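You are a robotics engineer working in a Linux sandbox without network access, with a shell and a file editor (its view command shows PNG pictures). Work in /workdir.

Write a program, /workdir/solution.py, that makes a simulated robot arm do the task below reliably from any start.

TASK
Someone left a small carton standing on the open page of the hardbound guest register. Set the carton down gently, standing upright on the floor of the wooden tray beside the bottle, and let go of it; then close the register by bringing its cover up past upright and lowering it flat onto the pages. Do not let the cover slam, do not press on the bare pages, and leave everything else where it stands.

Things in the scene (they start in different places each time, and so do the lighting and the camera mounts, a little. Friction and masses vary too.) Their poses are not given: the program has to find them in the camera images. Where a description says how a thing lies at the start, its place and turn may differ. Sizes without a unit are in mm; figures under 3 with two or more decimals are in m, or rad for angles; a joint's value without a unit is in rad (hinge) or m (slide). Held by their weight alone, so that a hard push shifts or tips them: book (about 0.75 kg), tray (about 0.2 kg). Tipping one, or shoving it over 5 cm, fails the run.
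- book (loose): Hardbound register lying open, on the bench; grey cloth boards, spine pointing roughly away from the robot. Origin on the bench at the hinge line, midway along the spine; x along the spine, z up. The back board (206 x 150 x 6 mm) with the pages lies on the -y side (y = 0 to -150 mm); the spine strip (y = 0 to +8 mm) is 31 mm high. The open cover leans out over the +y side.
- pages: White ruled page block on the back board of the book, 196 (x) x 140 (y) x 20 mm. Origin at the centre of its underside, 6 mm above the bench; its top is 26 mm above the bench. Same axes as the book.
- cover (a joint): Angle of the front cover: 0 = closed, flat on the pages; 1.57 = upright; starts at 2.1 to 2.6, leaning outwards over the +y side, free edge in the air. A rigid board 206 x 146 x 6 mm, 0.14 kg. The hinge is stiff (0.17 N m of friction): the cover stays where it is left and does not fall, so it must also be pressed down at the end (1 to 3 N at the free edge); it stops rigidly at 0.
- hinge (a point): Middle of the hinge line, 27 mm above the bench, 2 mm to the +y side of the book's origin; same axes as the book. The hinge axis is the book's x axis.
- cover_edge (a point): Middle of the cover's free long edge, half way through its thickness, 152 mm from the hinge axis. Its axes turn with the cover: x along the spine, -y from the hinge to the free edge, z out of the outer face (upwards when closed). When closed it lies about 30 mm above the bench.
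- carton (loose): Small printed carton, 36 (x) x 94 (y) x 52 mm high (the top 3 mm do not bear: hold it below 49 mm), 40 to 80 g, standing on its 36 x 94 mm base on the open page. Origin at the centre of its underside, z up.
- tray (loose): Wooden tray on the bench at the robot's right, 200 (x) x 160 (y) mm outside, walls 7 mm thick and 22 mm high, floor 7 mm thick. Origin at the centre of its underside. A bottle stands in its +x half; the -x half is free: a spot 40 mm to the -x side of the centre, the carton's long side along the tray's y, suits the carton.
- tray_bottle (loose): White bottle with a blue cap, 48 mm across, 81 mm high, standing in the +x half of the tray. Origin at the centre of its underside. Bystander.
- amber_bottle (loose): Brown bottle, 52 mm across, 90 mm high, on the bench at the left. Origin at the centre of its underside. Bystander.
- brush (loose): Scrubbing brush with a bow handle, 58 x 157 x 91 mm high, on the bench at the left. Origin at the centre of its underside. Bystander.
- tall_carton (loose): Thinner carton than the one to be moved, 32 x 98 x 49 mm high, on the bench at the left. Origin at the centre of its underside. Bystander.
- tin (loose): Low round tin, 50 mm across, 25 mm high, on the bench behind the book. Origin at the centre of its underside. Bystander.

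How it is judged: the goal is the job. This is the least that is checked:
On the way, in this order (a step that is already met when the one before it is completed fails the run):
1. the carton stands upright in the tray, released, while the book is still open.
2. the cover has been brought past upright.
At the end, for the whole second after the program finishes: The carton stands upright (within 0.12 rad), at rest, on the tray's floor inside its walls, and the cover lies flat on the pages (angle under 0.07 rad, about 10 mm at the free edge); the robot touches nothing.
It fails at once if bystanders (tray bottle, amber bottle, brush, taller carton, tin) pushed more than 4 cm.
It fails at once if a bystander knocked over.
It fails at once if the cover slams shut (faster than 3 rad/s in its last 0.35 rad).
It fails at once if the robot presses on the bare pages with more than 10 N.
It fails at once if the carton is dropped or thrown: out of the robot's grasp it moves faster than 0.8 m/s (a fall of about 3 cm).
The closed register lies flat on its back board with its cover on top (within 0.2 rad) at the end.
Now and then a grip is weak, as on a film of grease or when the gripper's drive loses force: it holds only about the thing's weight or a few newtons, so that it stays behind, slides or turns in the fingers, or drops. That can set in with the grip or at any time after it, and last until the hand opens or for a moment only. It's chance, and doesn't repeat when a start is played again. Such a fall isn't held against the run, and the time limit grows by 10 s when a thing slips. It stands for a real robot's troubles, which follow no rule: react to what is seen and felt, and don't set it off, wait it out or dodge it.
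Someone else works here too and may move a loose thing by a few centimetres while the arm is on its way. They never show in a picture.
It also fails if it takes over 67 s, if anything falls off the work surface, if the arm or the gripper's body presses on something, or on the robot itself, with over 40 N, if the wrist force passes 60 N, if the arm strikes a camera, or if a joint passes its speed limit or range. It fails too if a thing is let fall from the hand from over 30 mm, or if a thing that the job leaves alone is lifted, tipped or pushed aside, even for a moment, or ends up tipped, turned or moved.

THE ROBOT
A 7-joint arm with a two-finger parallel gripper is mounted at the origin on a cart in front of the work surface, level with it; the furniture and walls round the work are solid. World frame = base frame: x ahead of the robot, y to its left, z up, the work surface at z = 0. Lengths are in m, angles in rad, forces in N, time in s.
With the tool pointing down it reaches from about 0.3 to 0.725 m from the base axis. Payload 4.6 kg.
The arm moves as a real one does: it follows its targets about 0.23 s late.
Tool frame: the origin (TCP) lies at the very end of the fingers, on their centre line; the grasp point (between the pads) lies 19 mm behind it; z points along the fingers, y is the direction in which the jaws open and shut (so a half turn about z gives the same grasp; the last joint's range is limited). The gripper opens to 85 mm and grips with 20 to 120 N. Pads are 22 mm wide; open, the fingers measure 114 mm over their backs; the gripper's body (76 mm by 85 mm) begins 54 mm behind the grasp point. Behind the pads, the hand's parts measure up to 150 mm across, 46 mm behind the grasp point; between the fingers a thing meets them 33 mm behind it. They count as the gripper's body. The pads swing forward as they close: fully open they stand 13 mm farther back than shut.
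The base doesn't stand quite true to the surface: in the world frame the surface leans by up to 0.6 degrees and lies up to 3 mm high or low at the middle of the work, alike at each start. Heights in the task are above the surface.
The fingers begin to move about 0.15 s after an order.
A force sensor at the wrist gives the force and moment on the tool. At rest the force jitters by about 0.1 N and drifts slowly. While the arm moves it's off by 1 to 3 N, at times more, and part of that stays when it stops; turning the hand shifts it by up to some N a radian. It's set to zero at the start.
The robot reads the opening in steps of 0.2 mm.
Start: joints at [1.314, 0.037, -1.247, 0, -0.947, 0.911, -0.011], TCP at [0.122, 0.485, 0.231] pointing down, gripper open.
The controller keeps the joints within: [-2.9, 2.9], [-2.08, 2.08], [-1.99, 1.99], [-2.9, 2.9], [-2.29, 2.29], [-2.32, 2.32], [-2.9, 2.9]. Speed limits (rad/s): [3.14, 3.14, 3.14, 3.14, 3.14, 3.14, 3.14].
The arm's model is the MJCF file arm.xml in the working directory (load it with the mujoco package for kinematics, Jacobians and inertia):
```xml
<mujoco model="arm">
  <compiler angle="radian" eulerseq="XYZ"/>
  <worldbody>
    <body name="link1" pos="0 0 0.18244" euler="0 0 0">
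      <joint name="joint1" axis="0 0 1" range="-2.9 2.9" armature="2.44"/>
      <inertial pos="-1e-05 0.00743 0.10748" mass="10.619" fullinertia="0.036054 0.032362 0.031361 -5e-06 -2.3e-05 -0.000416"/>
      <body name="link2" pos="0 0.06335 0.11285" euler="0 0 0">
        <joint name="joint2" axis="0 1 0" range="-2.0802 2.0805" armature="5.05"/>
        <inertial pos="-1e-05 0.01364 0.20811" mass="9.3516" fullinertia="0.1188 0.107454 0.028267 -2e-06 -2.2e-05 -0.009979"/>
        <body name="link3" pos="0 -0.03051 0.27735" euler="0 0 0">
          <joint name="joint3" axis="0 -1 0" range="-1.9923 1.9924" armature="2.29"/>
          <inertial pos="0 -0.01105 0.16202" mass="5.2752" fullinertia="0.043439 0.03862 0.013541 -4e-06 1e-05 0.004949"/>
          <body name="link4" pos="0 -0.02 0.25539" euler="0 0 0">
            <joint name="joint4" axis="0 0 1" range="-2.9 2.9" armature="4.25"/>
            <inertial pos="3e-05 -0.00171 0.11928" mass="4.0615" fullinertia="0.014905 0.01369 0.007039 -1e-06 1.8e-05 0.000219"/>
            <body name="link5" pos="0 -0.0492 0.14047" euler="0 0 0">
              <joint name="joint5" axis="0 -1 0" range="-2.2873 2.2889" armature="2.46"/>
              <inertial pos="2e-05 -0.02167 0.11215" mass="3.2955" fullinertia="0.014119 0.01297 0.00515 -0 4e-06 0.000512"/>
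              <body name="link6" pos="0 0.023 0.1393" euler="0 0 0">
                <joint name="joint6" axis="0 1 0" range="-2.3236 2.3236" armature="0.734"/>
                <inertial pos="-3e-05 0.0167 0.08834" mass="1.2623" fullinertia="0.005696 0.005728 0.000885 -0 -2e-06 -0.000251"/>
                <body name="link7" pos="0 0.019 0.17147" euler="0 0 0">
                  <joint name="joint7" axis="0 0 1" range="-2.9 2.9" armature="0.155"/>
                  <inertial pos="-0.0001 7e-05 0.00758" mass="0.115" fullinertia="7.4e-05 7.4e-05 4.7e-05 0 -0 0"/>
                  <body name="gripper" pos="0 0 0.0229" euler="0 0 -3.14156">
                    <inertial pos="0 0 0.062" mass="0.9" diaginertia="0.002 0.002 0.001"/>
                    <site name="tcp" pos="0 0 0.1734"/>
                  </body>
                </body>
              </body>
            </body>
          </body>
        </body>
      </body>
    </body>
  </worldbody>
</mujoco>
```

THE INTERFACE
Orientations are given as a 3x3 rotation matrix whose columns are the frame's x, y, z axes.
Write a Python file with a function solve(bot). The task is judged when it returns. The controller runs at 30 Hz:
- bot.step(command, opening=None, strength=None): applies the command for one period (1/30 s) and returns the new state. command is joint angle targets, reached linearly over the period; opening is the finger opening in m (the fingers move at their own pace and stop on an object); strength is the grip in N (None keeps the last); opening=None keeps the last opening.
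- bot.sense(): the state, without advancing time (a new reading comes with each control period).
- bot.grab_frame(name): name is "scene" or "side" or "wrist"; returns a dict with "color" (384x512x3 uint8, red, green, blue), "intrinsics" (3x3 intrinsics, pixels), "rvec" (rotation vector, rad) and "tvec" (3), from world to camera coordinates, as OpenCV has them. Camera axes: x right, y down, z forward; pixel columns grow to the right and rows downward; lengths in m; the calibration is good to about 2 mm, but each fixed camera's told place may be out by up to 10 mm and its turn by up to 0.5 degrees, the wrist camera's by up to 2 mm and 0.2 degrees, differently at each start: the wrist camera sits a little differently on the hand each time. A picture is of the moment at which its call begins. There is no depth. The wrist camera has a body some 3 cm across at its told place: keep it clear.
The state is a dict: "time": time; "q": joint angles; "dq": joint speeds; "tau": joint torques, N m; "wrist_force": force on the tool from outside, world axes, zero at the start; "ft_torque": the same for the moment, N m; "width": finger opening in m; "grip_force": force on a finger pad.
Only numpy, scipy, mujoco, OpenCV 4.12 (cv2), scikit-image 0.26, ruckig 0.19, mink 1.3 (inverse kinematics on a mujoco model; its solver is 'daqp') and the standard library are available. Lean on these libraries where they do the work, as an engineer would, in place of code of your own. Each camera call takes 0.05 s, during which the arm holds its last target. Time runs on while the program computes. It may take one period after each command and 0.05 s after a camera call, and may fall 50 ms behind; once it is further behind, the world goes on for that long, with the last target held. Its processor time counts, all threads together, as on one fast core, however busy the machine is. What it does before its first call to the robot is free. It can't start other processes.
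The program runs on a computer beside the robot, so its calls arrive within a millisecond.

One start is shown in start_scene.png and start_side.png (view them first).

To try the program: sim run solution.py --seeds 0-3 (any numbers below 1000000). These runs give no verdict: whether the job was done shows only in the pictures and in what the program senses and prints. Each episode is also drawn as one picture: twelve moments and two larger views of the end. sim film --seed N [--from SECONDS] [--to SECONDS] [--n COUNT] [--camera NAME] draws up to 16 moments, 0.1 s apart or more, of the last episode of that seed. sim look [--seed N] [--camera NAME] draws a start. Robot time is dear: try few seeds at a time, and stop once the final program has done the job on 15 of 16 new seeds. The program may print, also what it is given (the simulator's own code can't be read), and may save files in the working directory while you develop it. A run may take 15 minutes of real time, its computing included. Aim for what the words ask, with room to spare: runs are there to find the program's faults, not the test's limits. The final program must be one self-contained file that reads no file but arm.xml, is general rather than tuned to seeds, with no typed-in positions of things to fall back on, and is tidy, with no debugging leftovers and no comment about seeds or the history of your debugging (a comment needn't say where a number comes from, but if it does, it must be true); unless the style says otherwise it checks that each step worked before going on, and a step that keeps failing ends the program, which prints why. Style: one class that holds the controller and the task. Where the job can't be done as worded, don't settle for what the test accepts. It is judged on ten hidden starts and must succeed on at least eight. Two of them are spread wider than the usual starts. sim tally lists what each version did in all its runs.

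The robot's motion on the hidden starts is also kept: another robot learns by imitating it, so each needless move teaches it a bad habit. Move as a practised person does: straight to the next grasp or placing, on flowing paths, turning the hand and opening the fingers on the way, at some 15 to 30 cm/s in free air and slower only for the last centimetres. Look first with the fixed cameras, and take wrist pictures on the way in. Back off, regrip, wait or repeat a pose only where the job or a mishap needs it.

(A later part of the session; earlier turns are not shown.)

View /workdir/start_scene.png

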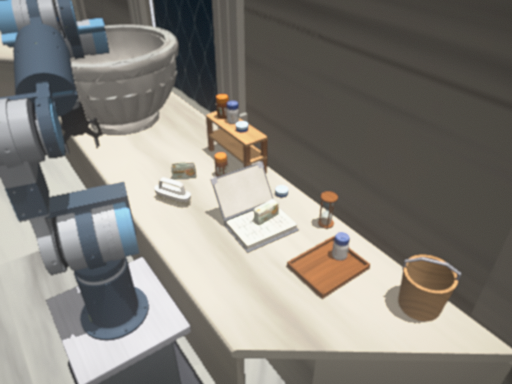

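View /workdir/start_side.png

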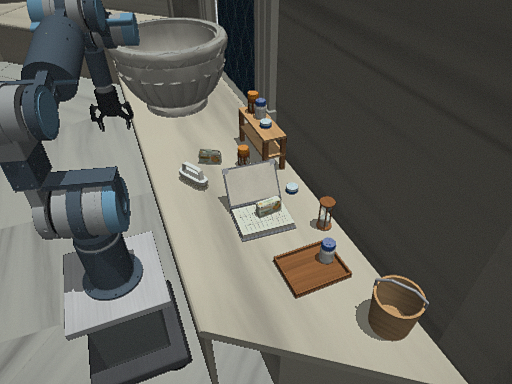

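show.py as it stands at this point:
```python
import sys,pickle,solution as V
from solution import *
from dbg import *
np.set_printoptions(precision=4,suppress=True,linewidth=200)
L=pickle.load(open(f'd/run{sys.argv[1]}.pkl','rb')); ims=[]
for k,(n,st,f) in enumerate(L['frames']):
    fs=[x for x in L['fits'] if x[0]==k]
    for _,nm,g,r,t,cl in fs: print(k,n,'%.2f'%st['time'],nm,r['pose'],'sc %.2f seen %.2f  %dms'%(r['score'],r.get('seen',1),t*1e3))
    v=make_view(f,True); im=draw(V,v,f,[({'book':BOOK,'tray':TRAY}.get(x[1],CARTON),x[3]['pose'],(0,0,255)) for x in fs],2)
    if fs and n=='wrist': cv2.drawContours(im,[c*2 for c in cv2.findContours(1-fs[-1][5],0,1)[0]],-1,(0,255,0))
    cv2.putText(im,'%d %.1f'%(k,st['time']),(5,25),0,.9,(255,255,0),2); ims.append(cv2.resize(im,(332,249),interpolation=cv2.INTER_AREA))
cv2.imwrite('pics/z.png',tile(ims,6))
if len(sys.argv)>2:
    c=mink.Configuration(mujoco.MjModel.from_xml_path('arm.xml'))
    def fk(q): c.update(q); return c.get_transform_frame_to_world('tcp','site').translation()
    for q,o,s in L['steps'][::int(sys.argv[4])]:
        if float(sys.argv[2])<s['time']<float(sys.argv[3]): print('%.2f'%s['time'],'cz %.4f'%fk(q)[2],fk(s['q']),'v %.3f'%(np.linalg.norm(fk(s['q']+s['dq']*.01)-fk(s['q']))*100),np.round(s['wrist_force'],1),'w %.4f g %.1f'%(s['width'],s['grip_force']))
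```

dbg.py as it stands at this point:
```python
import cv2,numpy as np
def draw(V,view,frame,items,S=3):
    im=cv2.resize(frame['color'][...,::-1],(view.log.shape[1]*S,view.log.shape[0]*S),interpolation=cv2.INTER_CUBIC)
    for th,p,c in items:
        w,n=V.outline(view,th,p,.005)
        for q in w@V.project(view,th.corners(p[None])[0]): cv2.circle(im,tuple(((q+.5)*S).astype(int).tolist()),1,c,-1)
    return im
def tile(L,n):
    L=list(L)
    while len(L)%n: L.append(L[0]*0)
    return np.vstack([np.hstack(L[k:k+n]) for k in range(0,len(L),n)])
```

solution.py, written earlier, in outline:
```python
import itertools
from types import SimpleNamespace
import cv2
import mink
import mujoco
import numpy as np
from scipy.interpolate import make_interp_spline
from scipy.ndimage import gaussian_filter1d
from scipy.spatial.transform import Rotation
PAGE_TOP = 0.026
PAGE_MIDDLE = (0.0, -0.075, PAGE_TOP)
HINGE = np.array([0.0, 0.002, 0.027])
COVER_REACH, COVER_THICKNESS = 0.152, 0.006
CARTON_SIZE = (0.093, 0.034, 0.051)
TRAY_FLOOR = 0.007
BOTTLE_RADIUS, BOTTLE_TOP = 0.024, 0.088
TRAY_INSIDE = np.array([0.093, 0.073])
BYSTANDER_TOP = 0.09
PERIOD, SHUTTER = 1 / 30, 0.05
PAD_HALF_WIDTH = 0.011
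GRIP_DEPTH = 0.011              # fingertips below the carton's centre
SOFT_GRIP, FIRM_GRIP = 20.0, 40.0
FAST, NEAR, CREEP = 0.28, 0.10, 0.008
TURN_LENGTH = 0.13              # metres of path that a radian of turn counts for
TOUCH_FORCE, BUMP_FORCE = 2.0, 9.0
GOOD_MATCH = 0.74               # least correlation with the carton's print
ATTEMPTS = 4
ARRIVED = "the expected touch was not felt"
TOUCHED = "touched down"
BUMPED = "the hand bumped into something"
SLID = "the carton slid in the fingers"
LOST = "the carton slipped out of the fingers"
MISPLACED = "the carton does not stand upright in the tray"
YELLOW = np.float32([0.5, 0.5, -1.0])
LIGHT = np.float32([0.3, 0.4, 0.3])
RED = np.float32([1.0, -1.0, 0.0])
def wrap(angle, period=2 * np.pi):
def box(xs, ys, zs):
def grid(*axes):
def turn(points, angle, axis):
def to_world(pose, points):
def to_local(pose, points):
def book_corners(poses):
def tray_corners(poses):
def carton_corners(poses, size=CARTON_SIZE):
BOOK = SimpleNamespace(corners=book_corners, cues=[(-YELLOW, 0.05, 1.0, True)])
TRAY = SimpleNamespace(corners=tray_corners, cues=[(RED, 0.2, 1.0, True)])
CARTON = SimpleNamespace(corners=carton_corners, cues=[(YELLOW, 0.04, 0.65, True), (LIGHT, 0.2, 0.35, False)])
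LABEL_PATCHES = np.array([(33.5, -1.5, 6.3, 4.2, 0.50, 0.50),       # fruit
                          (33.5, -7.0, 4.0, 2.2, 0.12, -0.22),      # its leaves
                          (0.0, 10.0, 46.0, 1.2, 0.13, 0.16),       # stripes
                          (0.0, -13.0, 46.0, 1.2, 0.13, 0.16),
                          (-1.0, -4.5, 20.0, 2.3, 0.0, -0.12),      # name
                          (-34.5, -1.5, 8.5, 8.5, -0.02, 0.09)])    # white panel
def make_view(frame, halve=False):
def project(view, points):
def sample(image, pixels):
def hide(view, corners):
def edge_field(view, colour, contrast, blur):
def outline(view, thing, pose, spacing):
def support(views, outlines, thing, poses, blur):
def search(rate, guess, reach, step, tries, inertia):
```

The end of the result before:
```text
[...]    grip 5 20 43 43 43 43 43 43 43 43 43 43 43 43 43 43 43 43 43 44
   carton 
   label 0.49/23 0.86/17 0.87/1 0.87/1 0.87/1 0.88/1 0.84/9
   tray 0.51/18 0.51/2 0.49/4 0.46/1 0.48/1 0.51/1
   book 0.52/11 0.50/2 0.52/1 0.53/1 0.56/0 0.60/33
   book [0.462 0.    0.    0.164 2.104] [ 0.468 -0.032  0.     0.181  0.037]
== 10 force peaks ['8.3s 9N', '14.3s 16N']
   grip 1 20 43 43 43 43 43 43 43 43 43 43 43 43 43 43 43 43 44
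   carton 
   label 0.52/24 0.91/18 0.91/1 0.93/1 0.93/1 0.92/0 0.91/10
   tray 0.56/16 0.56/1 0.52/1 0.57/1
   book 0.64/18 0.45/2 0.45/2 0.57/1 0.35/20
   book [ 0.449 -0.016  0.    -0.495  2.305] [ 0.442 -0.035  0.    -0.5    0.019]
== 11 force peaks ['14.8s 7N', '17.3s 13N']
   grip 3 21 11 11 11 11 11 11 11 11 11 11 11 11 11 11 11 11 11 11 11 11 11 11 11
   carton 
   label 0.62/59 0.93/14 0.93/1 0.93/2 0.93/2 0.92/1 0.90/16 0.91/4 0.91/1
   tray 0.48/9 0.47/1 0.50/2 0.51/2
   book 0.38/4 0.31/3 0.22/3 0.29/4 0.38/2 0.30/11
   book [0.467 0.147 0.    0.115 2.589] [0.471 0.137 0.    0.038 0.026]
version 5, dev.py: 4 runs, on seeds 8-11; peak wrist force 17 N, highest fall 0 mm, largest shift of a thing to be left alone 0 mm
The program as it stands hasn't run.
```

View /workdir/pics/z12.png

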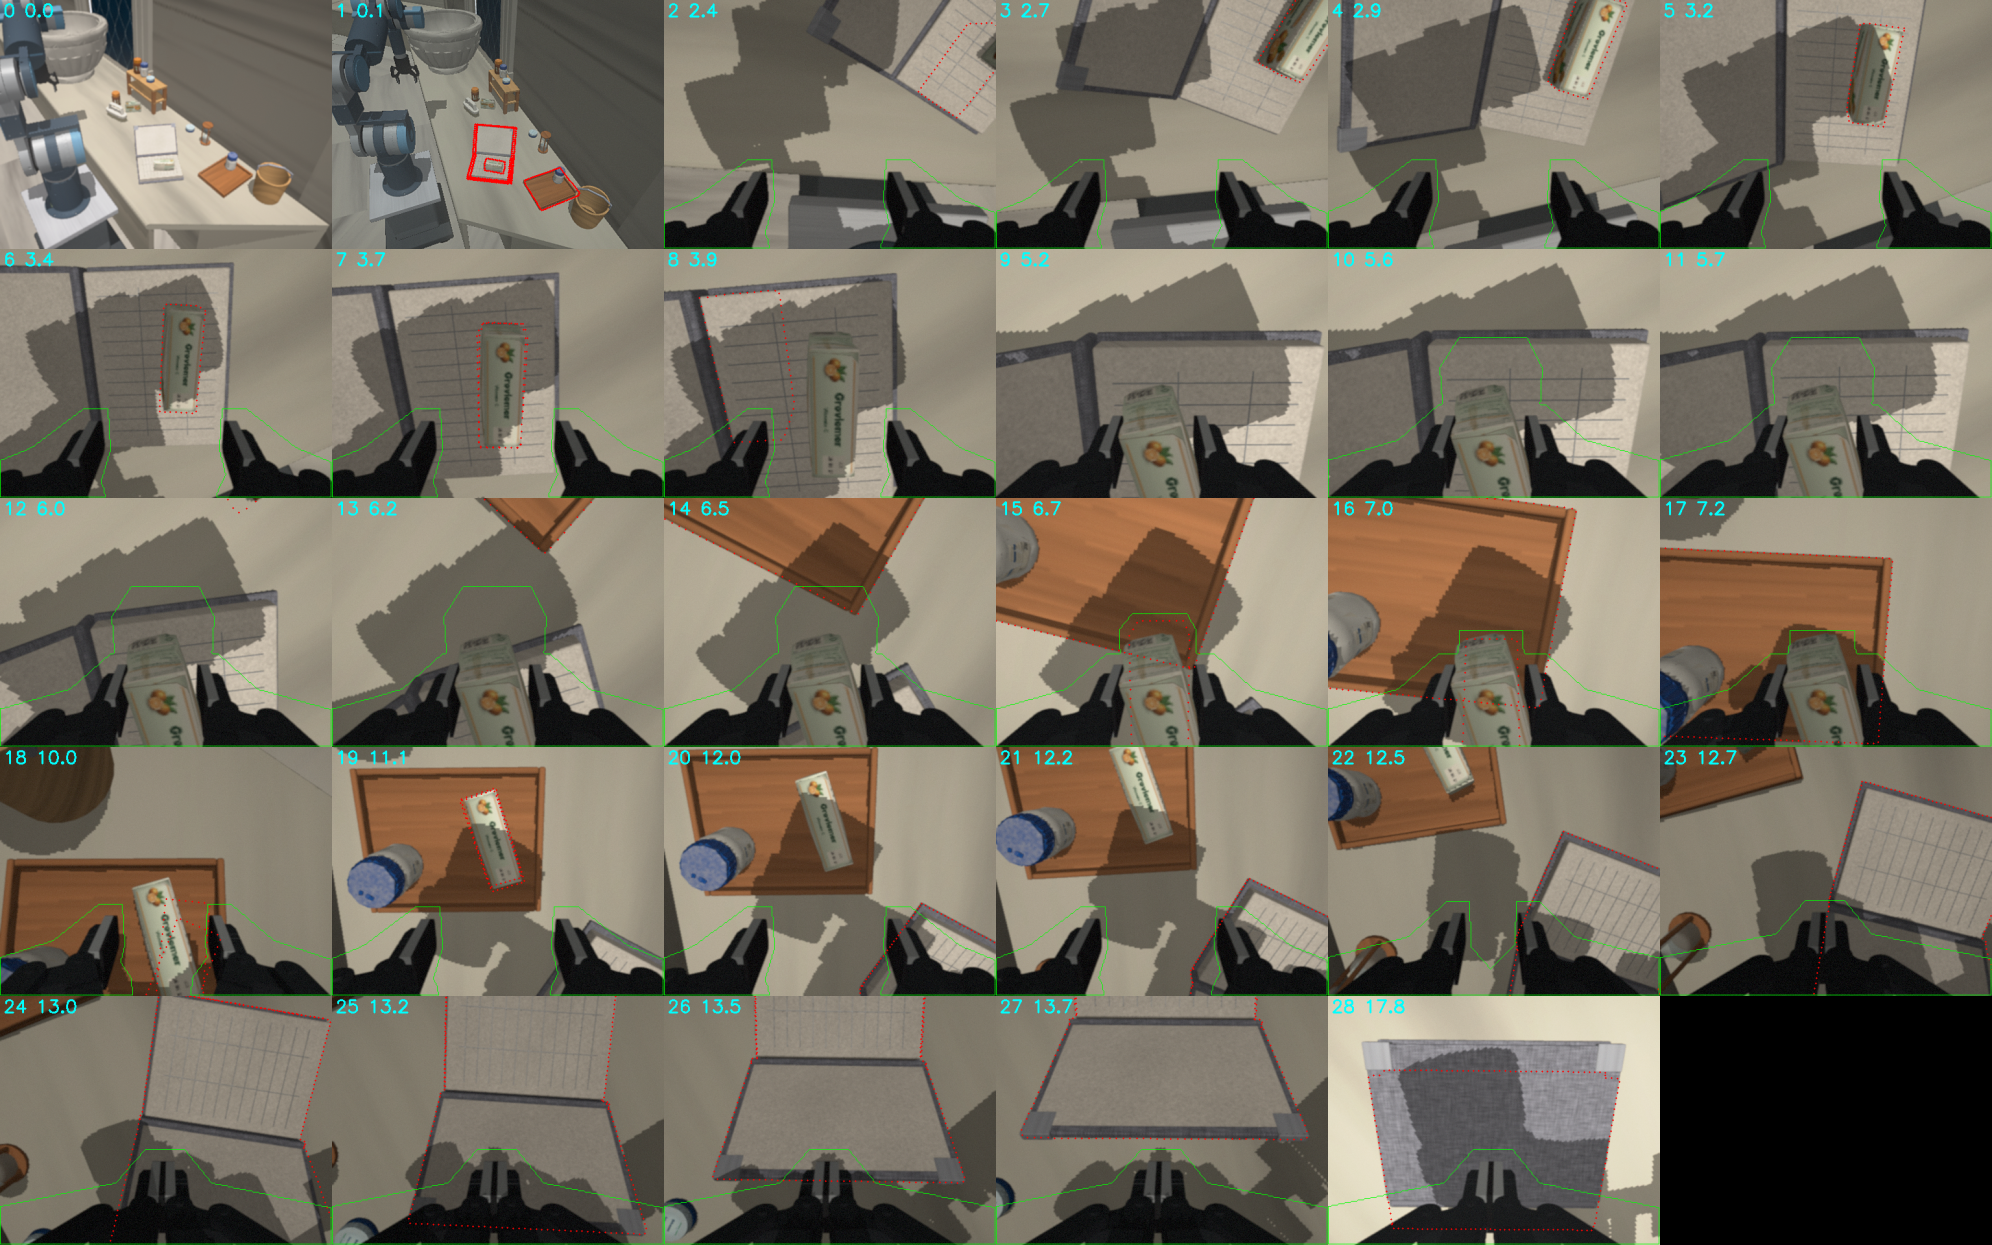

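```bash
cd /workdir; python show.py 9 10.3 14.4 2 | tail -68; sim film --seed 9 --from 10.6 --to 14.4 --n 16 --camera wrist; python show.py 11 7 11 3 | tail -36
```

```text
18 wrist 9.13 book [ 0.4742 -0.0228  0.     -0.1691  2.0669] sc 0.55 seen 0.13  19ms
19 wrist 9.38 label [ 0.4821 -0.2788  0.0325  1.3628  0.    ] sc 0.84 seen 1.00  42ms
20 wrist 9.63 book [0.4614 0.0042 0.     0.1724 2.0621] sc 0.58 seen 0.22  23ms
21 wrist 9.88 book [0.4622 0.002  0.     0.1719 2.061 ] sc 0.52 seen 0.49  21ms
22 wrist 10.13 book [0.4633 0.0007 0.     0.1684 2.0622] sc 0.50 seen 0.67  18ms
23 wrist 10.38 book [ 0.4629 -0.0001  0.      0.1643  2.0918] sc 0.52 seen 0.79  19ms
24 wrist 10.63 book [0.4619 0.0005 0.     0.1644 2.1037] sc 0.53 seen 0.60  19ms
25 wrist 10.88 book [0.4616 0.0002 0.     0.1638 2.104 ] sc 0.56 seen 0.55  23ms
26 wrist 15.00 book [ 0.4681 -0.0322  0.      0.1812  0.0373] sc 0.60 seen 0.65  19ms
10.35 cz 0.2036 [ 0.4601 -0.0069  0.1975] v 0.226 [-3.9 -0.1 -0.8] w 0.0000 g 0.0
10.47 cz 0.2025 [0.4579 0.0188 0.2014] v 0.212 [-3.9  1.3 -0.6] w 0.0000 g 0.0
10.53 cz 0.2000 [0.4565 0.0327 0.2027] v 0.213 [-3.9  0.1  0.3] w 0.0000 g 0.0
10.60 cz 0.1962 [0.4548 0.0468 0.2027] v 0.214 [-3.6  0.4 -0.3] w 0.0000 g 0.0
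10.72 cz 0.1863 [0.4509 0.0705 0.1997] v 0.191 [-3.8  0.3 -0.9] w 0.0000 g 0.0
10.78 cz 0.1791 [0.4491 0.082  0.1971] v 0.167 [-4.  -0.1 -0.5] w 0.0000 g 0.0
10.85 cz 0.1711 [0.4474 0.0914 0.1932] v 0.147 [-3.4  0.2  1.1] w 0.0000 g 0.0
10.97 cz 0.1571 [0.4458 0.1024 0.1821] v 0.125 [-3.5  0.5  0.2] w 0.0000 g 0.0
11.03 cz 0.1500 [0.4451 0.1057 0.1749] v 0.118 [-3.7  0.7 -0.5] w 0.0000 g 0.0
11.10 cz 0.1449 [0.4446 0.1072 0.1673] v 0.113 [-3.7  1.3  0.4] w 0.0000 g 0.0
11.17 cz 0.1415 [0.4443 0.1074 0.1601] v 0.102 [-3.9  0.5  0.1] w 0.0000 g 0.0
11.23 cz 0.1406 [0.4442 0.1066 0.1539] v 0.086 [-3.3  0.3 -0.8] w 0.0000 g 0.0
11.30 cz 0.1418 [0.4444 0.1046 0.149 ] v 0.076 [-3.5  0.3 -0.5] w 0.0000 g 0.0
11.37 cz 0.1433 [0.4447 0.1016 0.1457] v 0.061 [-3.5 -0.1 -0.7] w 0.0000 g 0.0
11.43 cz 0.1453 [0.4453 0.098  0.1443] v 0.058 [-4.   0.4 -0.6] w 0.0000 g 0.0
11.50 cz 0.1480 [0.4463 0.0941 0.1442] v 0.064 [-3.7 -0.2 -0.2] w 0.0000 g 0.0
11.57 cz 0.1509 [0.4475 0.0899 0.1451] v 0.071 [-4.7  2.9  1.3] w 0.0000 g 1.3
11.63 cz 0.1535 [0.4484 0.085  0.1466] v 0.084 [-4.4  1.5 -1.4] w 0.0000 g 0.8
11.70 cz 0.1563 [0.4489 0.0793 0.1483] v 0.093 [-4.2  1.9 -0.9] w 0.0000 g 0.9
11.77 cz 0.1593 [0.4497 0.0731 0.1502] v 0.105 [-3.8  2.2 -0.9] w 0.0000 g 0.9
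11.83 cz 0.1617 [0.451  0.066  0.1526] v 0.125 [-3.9  2.8  0.4] w 0.0000 g 0.9
11.90 cz 0.1630 [0.4527 0.0577 0.1553] v 0.141 [-4.1  2.4  1.2] w 0.0000 g 1.0
11.97 cz 0.1634 [0.4544 0.0483 0.1577] v 0.153 [-3.9  2.5  2. ] w 0.0000 g 1.0
12.03 cz 0.1629 [0.456  0.0381 0.1596] v 0.161 [-4.2  2.   1.8] w 0.0000 g 0.9
12.10 cz 0.1613 [0.4572 0.0274 0.1608] v 0.165 [-4.2  3.1  0.9] w 0.0000 g 0.9
12.17 cz 0.1588 [0.4584 0.0164 0.1611] v 0.167 [-4.3  2.  -0.2] w 0.0000 g 0.8
12.23 cz 0.1554 [0.4602 0.0054 0.1609] v 0.168 [-3.5  1.1  0.9] w 0.0000 g 0.8
12.30 cz 0.1511 [ 0.4622 -0.0056  0.1598] v 0.168 [-3.7  1.9  1.7] w 0.0000 g 0.8
12.37 cz 0.1458 [ 0.4643 -0.0164  0.158 ] v 0.168 [-3.7  2.4  1.8] w 0.0000 g 0.8
12.43 cz 0.1397 [ 0.4664 -0.0271  0.1553] v 0.169 [-3.9  1.8  1.7] w 0.0000 g 0.8
12.50 cz 0.1328 [ 0.4682 -0.0376  0.1514] v 0.169 [-3.7  1.5  1.2] w 0.0000 g 0.8
12.57 cz 0.1252 [ 0.4699 -0.0477  0.1465] v 0.170 [-3.9  1.4  2.2] w 0.0000 g 0.7
12.63 cz 0.1168 [ 0.4715 -0.0573  0.1408] v 0.170 [-3.3  1.3  1.4] w 0.0000 g 0.7
12.70 cz 0.1078 [ 0.473  -0.0665  0.1342] v 0.171 [-3.3  0.8  1.9] w 0.0000 g 0.7
12.77 cz 0.0982 [ 0.4745 -0.0751  0.1269] v 0.170 [-3.2 -0.   0.7] w 0.0000 g 0.7
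12.83 cz 0.0881 [ 0.4758 -0.083   0.1189] v 0.170 [-3.4  0.3  1. ] w 0.0000 g 0.7
12.90 cz 0.0779 [ 0.477  -0.0902  0.1102] v 0.170 [-4.  -0.2  2.4] w 0.0000 g 0.7
12.97 cz 0.0690 [ 0.478  -0.0966  0.101 ] v 0.168 [-3.4 -0.4  1.7] w 0.0000 g 0.6
13.03 cz 0.0617 [ 0.4789 -0.1021  0.0915] v 0.162 [-3.5  0.2  1.1] w 0.0000 g 0.6
13.10 cz 0.0551 [ 0.4796 -0.1064  0.0822] v 0.147 [-4.   0.1  1.3] w 0.0000 g 0.6
13.17 cz 0.0492 [ 0.4801 -0.1098  0.0735] v 0.131 [-4.1 -1.7  1.4] w 0.0000 g 0.5
13.23 cz 0.0450 [ 0.4805 -0.1124  0.0657] v 0.115 [-3.5 -1.6  1. ] w 0.0000 g 0.5
13.30 cz 0.0427 [ 0.4807 -0.1143  0.0589] v 0.097 [-3.4 -1.   1.2] w 0.0000 g 0.5
13.37 cz 0.0418 [ 0.4809 -0.1156  0.0533] v 0.075 [-3.8 -0.8  0.7] w 0.0000 g 0.4
13.43 cz 0.0412 [ 0.481  -0.1165  0.0492] v 0.053 [-3.7 -0.2  0.4] w -0.0000 g 0.4
13.50 cz 0.0407 [ 0.481  -0.1171  0.0463] v 0.036 [-2.9  0.   0. ] w -0.0000 g 0.4
13.57 cz 0.0402 [ 0.4811 -0.1175  0.0443] v 0.026 [-3.1  0.6  0.1] w -0.0000 g 0.4
13.63 cz 0.0396 [ 0.4811 -0.1177  0.0429] v 0.019 [-3.2  0.6  0.3] w -0.0000 g 0.3
13.70 cz 0.0391 [ 0.4811 -0.1179  0.0418] v 0.015 [-3.2  1.   0.2] w -0.0000 g 0.3
13.77 cz 0.0386 [ 0.4811 -0.1181  0.0409] v 0.012 [-3.2  0.4  0.1] w -0.0000 g 0.3
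13.83 cz 0.0380 [ 0.4812 -0.1182  0.0402] v 0.010 [-3.2  0.7  0.4] w -0.0000 g 0.3
13.90 cz 0.0375 [ 0.4812 -0.1182  0.0395] v 0.010 [-3.4  0.3  0.1] w -0.0000 g 0.3
13.97 cz 0.0370 [ 0.4812 -0.1183  0.0389] v 0.009 [-3.3  0.5  0.5] w -0.0000 g 0.3
14.03 cz 0.0364 [ 0.4812 -0.1184  0.0383] v 0.009 [-3.3  0.7  0.4] w -0.0000 g 0.3
14.10 cz 0.0359 [ 0.4812 -0.1184  0.0377] v 0.007 [-3.8  1.1  3.1] w -0.0000 g 1.6
14.17 cz 0.0381 [ 0.4813 -0.1184  0.0375] v 0.002 [-6.3  1.6 11.5] w 0.0000 g 6.1
14.23 cz 0.0397 [ 0.4813 -0.1184  0.0374] v 0.000 [-6.8  1.6 12.6] w 0.0000 g 6.5
14.30 cz 0.0443 [ 0.4813 -0.1184  0.0375] v 0.002 [-7.1  1.9 11.3] w 0.0000 g 5.9
14.37 cz 0.0521 [ 0.4813 -0.1185  0.0381] v 0.021 [-3.6  0.  -1. ] w 0.0000 g 0.0
picture: /workdir/pics/part_0_9.png
25 wrist 13.01 book [0.4661 0.1536 0.     0.1182 2.5638] sc 0.29 seen 0.70  22ms
26 wrist 13.26 book [0.4665 0.1474 0.     0.115  2.5893] sc 0.38 seen 0.56  22ms
27 wrist 18.14 book [0.471  0.137  0.     0.0377 0.0259] sc 0.30 seen 0.58  26ms
7.03 cz 0.0278 [ 0.4929 -0.2249  0.0309] v 0.017 [-0.1  2.5 -0.2] w 0.0356 g 11.2
7.12 cz 0.0270 [ 0.493  -0.2249  0.0295] v 0.012 [-0.4  2.6 -0.3] w 0.0356 g 11.2
7.22 cz 0.0262 [ 0.493  -0.2249  0.0283] v 0.010 [-0.4  2.3 -0.3] w 0.0356 g 11.2
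7.33 cz 0.0254 [ 0.493  -0.2249  0.0274] v 0.009 [-0.3  2.3 -0.5] w 0.0356 g 11.2
7.42 cz 0.0246 [ 0.493  -0.2249  0.0265] v 0.009 [-0.2  2.4 -0.3] w 0.0356 g 11.2
7.53 cz 0.0238 [ 0.493  -0.2249  0.0256] v 0.009 [ 0.2  2.2 -0.3] w 0.0356 g 11.2
7.62 cz 0.0230 [ 0.493  -0.2249  0.0248] v 0.008 [-0.1  1.9 -0.1] w 0.0356 g 11.2
7.72 cz 0.0222 [ 0.493  -0.2249  0.024 ] v 0.008 [-0.1  2.1  0. ] w 0.0356 g 11.3
7.83 cz 0.0214 [ 0.493  -0.2249  0.0232] v 0.009 [-0.1  1.9  1.3] w 0.0356 g 11.3
7.92 cz 0.0206 [ 0.493  -0.2249  0.0224] v 0.008 [-0.4  2.3  1.5] w 0.0356 g 11.2
8.03 cz 0.0198 [ 0.493  -0.2249  0.0216] v 0.008 [-0.3  2.   1.3] w 0.0356 g 11.2
8.12 cz 0.0190 [ 0.493  -0.2249  0.0208] v 0.008 [-0.   2.2  1.5] w 0.0356 g 11.2
8.22 cz 0.0182 [ 0.493  -0.2249  0.02  ] v 0.008 [0.2 2.1 1.5] w 0.0356 g 11.2
8.32 cz 0.0174 [ 0.493  -0.2249  0.0192] v 0.008 [0.3 1.9 1.2] w 0.0356 g 11.2
8.43 cz 0.0166 [ 0.493  -0.2249  0.0184] v 0.008 [-0.2  2.4  1.4] w 0.0356 g 11.2
8.53 cz 0.0158 [ 0.493  -0.2249  0.0176] v 0.008 [0.  2.3 1. ] w 0.0356 g 11.2
8.62 cz 0.0151 [ 0.493  -0.2249  0.0168] v 0.008 [0.1 2.1 1.2] w 0.0356 g 11.2
8.72 cz 0.0147 [ 0.493  -0.2249  0.016 ] v 0.007 [-0.3  2.3  1.1] w 0.0356 g 11.2
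8.82 cz 0.0143 [ 0.493  -0.2249  0.0154] v 0.006 [0.1 2.2 1.3] w 0.0356 g 11.2
8.93 cz 0.0142 [ 0.493  -0.2249  0.0149] v 0.004 [0.2 2.2 1.4] w 0.0356 g 11.2
9.03 cz 0.0142 [ 0.493  -0.2249  0.0146] v 0.003 [-0.3  2.1  0.3] w 0.0370 g 0.0
9.12 cz 0.0158 [ 0.4929 -0.2248  0.0143] v 0.000 [-0.3  1.9  0.3] w 0.0513 g 0.0
9.22 cz 0.0240 [ 0.4929 -0.2248  0.0144] v 0.006 [-0.1  1.9  0.1] w 0.0554 g 0.0
9.32 cz 0.0392 [ 0.4928 -0.2248  0.0175] v 0.061 [ 0.   2.9 -0.1] w 0.0690 g 0.0
9.43 cz 0.0590 [ 0.4927 -0.2248  0.0264] v 0.119 [-0.5  2.8 -0.6] w 0.0700 g 0.0
9.53 cz 0.0790 [ 0.4931 -0.2249  0.0407] v 0.161 [ 0.2  2.1 -1.3] w 0.0700 g 0.0
9.62 cz 0.0990 [ 0.4934 -0.2251  0.0579] v 0.182 [-0.3  2.4 -0.6] w 0.0700 g 0.0
9.72 cz 0.1190 [ 0.4936 -0.2252  0.0767] v 0.192 [ 0.1  2.4 -0. ] w 0.0700 g 0.0
9.82 cz 0.1375 [ 0.4935 -0.2249  0.096 ] v 0.195 [ 0.2  2.  -0.4] w 0.0700 g 0.0
9.93 cz 0.1518 [ 0.4932 -0.2239  0.1151] v 0.184 [-0.4  1.5  0.8] w 0.0700 g 0.0
10.03 cz 0.1615 [ 0.4927 -0.222   0.1323] v 0.159 [-0.1  2.5  0.4] w 0.0700 g 0.0
10.12 cz 0.1675 [ 0.4917 -0.2191  0.1462] v 0.126 [0.2 2.7 1.2] w 0.0700 g 0.0
10.22 cz 0.1698 [ 0.4907 -0.2159  0.1565] v 0.089 [0.3 2.1 0.3] w 0.0700 g 0.0
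```

View /workdir/pics/part_0_9.png

View /workdir/pics/z.png

```bash
cd /workdir; python - <<'E'
import pickle,solution as V
from solution import *
from dbg import *
L2=[]
for sd in (8,9,10,11):
    L=pickle.load(open(f'd/run{sd}.pkl','rb'))
    f=L['frames'][-1][2]; v=make_view(f,True)
    L2.append(draw(V,v,f,[(BOOK,L['fits'][-1][3]['pose'],(0,0,255)),(BOOK,L['fits'][-1][2],(0,255,0))],2))
    l=v.log-v.log.mean(2,keepdims=True); L2.append(cv2.resize(np.clip(128+l*900,0,255).astype(np.uint8)[...,::-1],None,fx=2,fy=2))
for k in (-3,-2):
    f=L['frames'][k][2]; v=make_view(f,True)
    L2.append(draw(V,v,f,[(BOOK,L['fits'][k][3]['pose'],(0,0,255))],2))
    l=v.log-v.log.mean(2,keepdims=True); L2.append(cv2.resize(np.clip(128+l*900,0,255).astype(np.uint8)[...,::-1],None,fx=2,fy=2))
cv2.imwrite('pics/w.png',tile(L2,4))
E
```

View /workdir/pics/w.png

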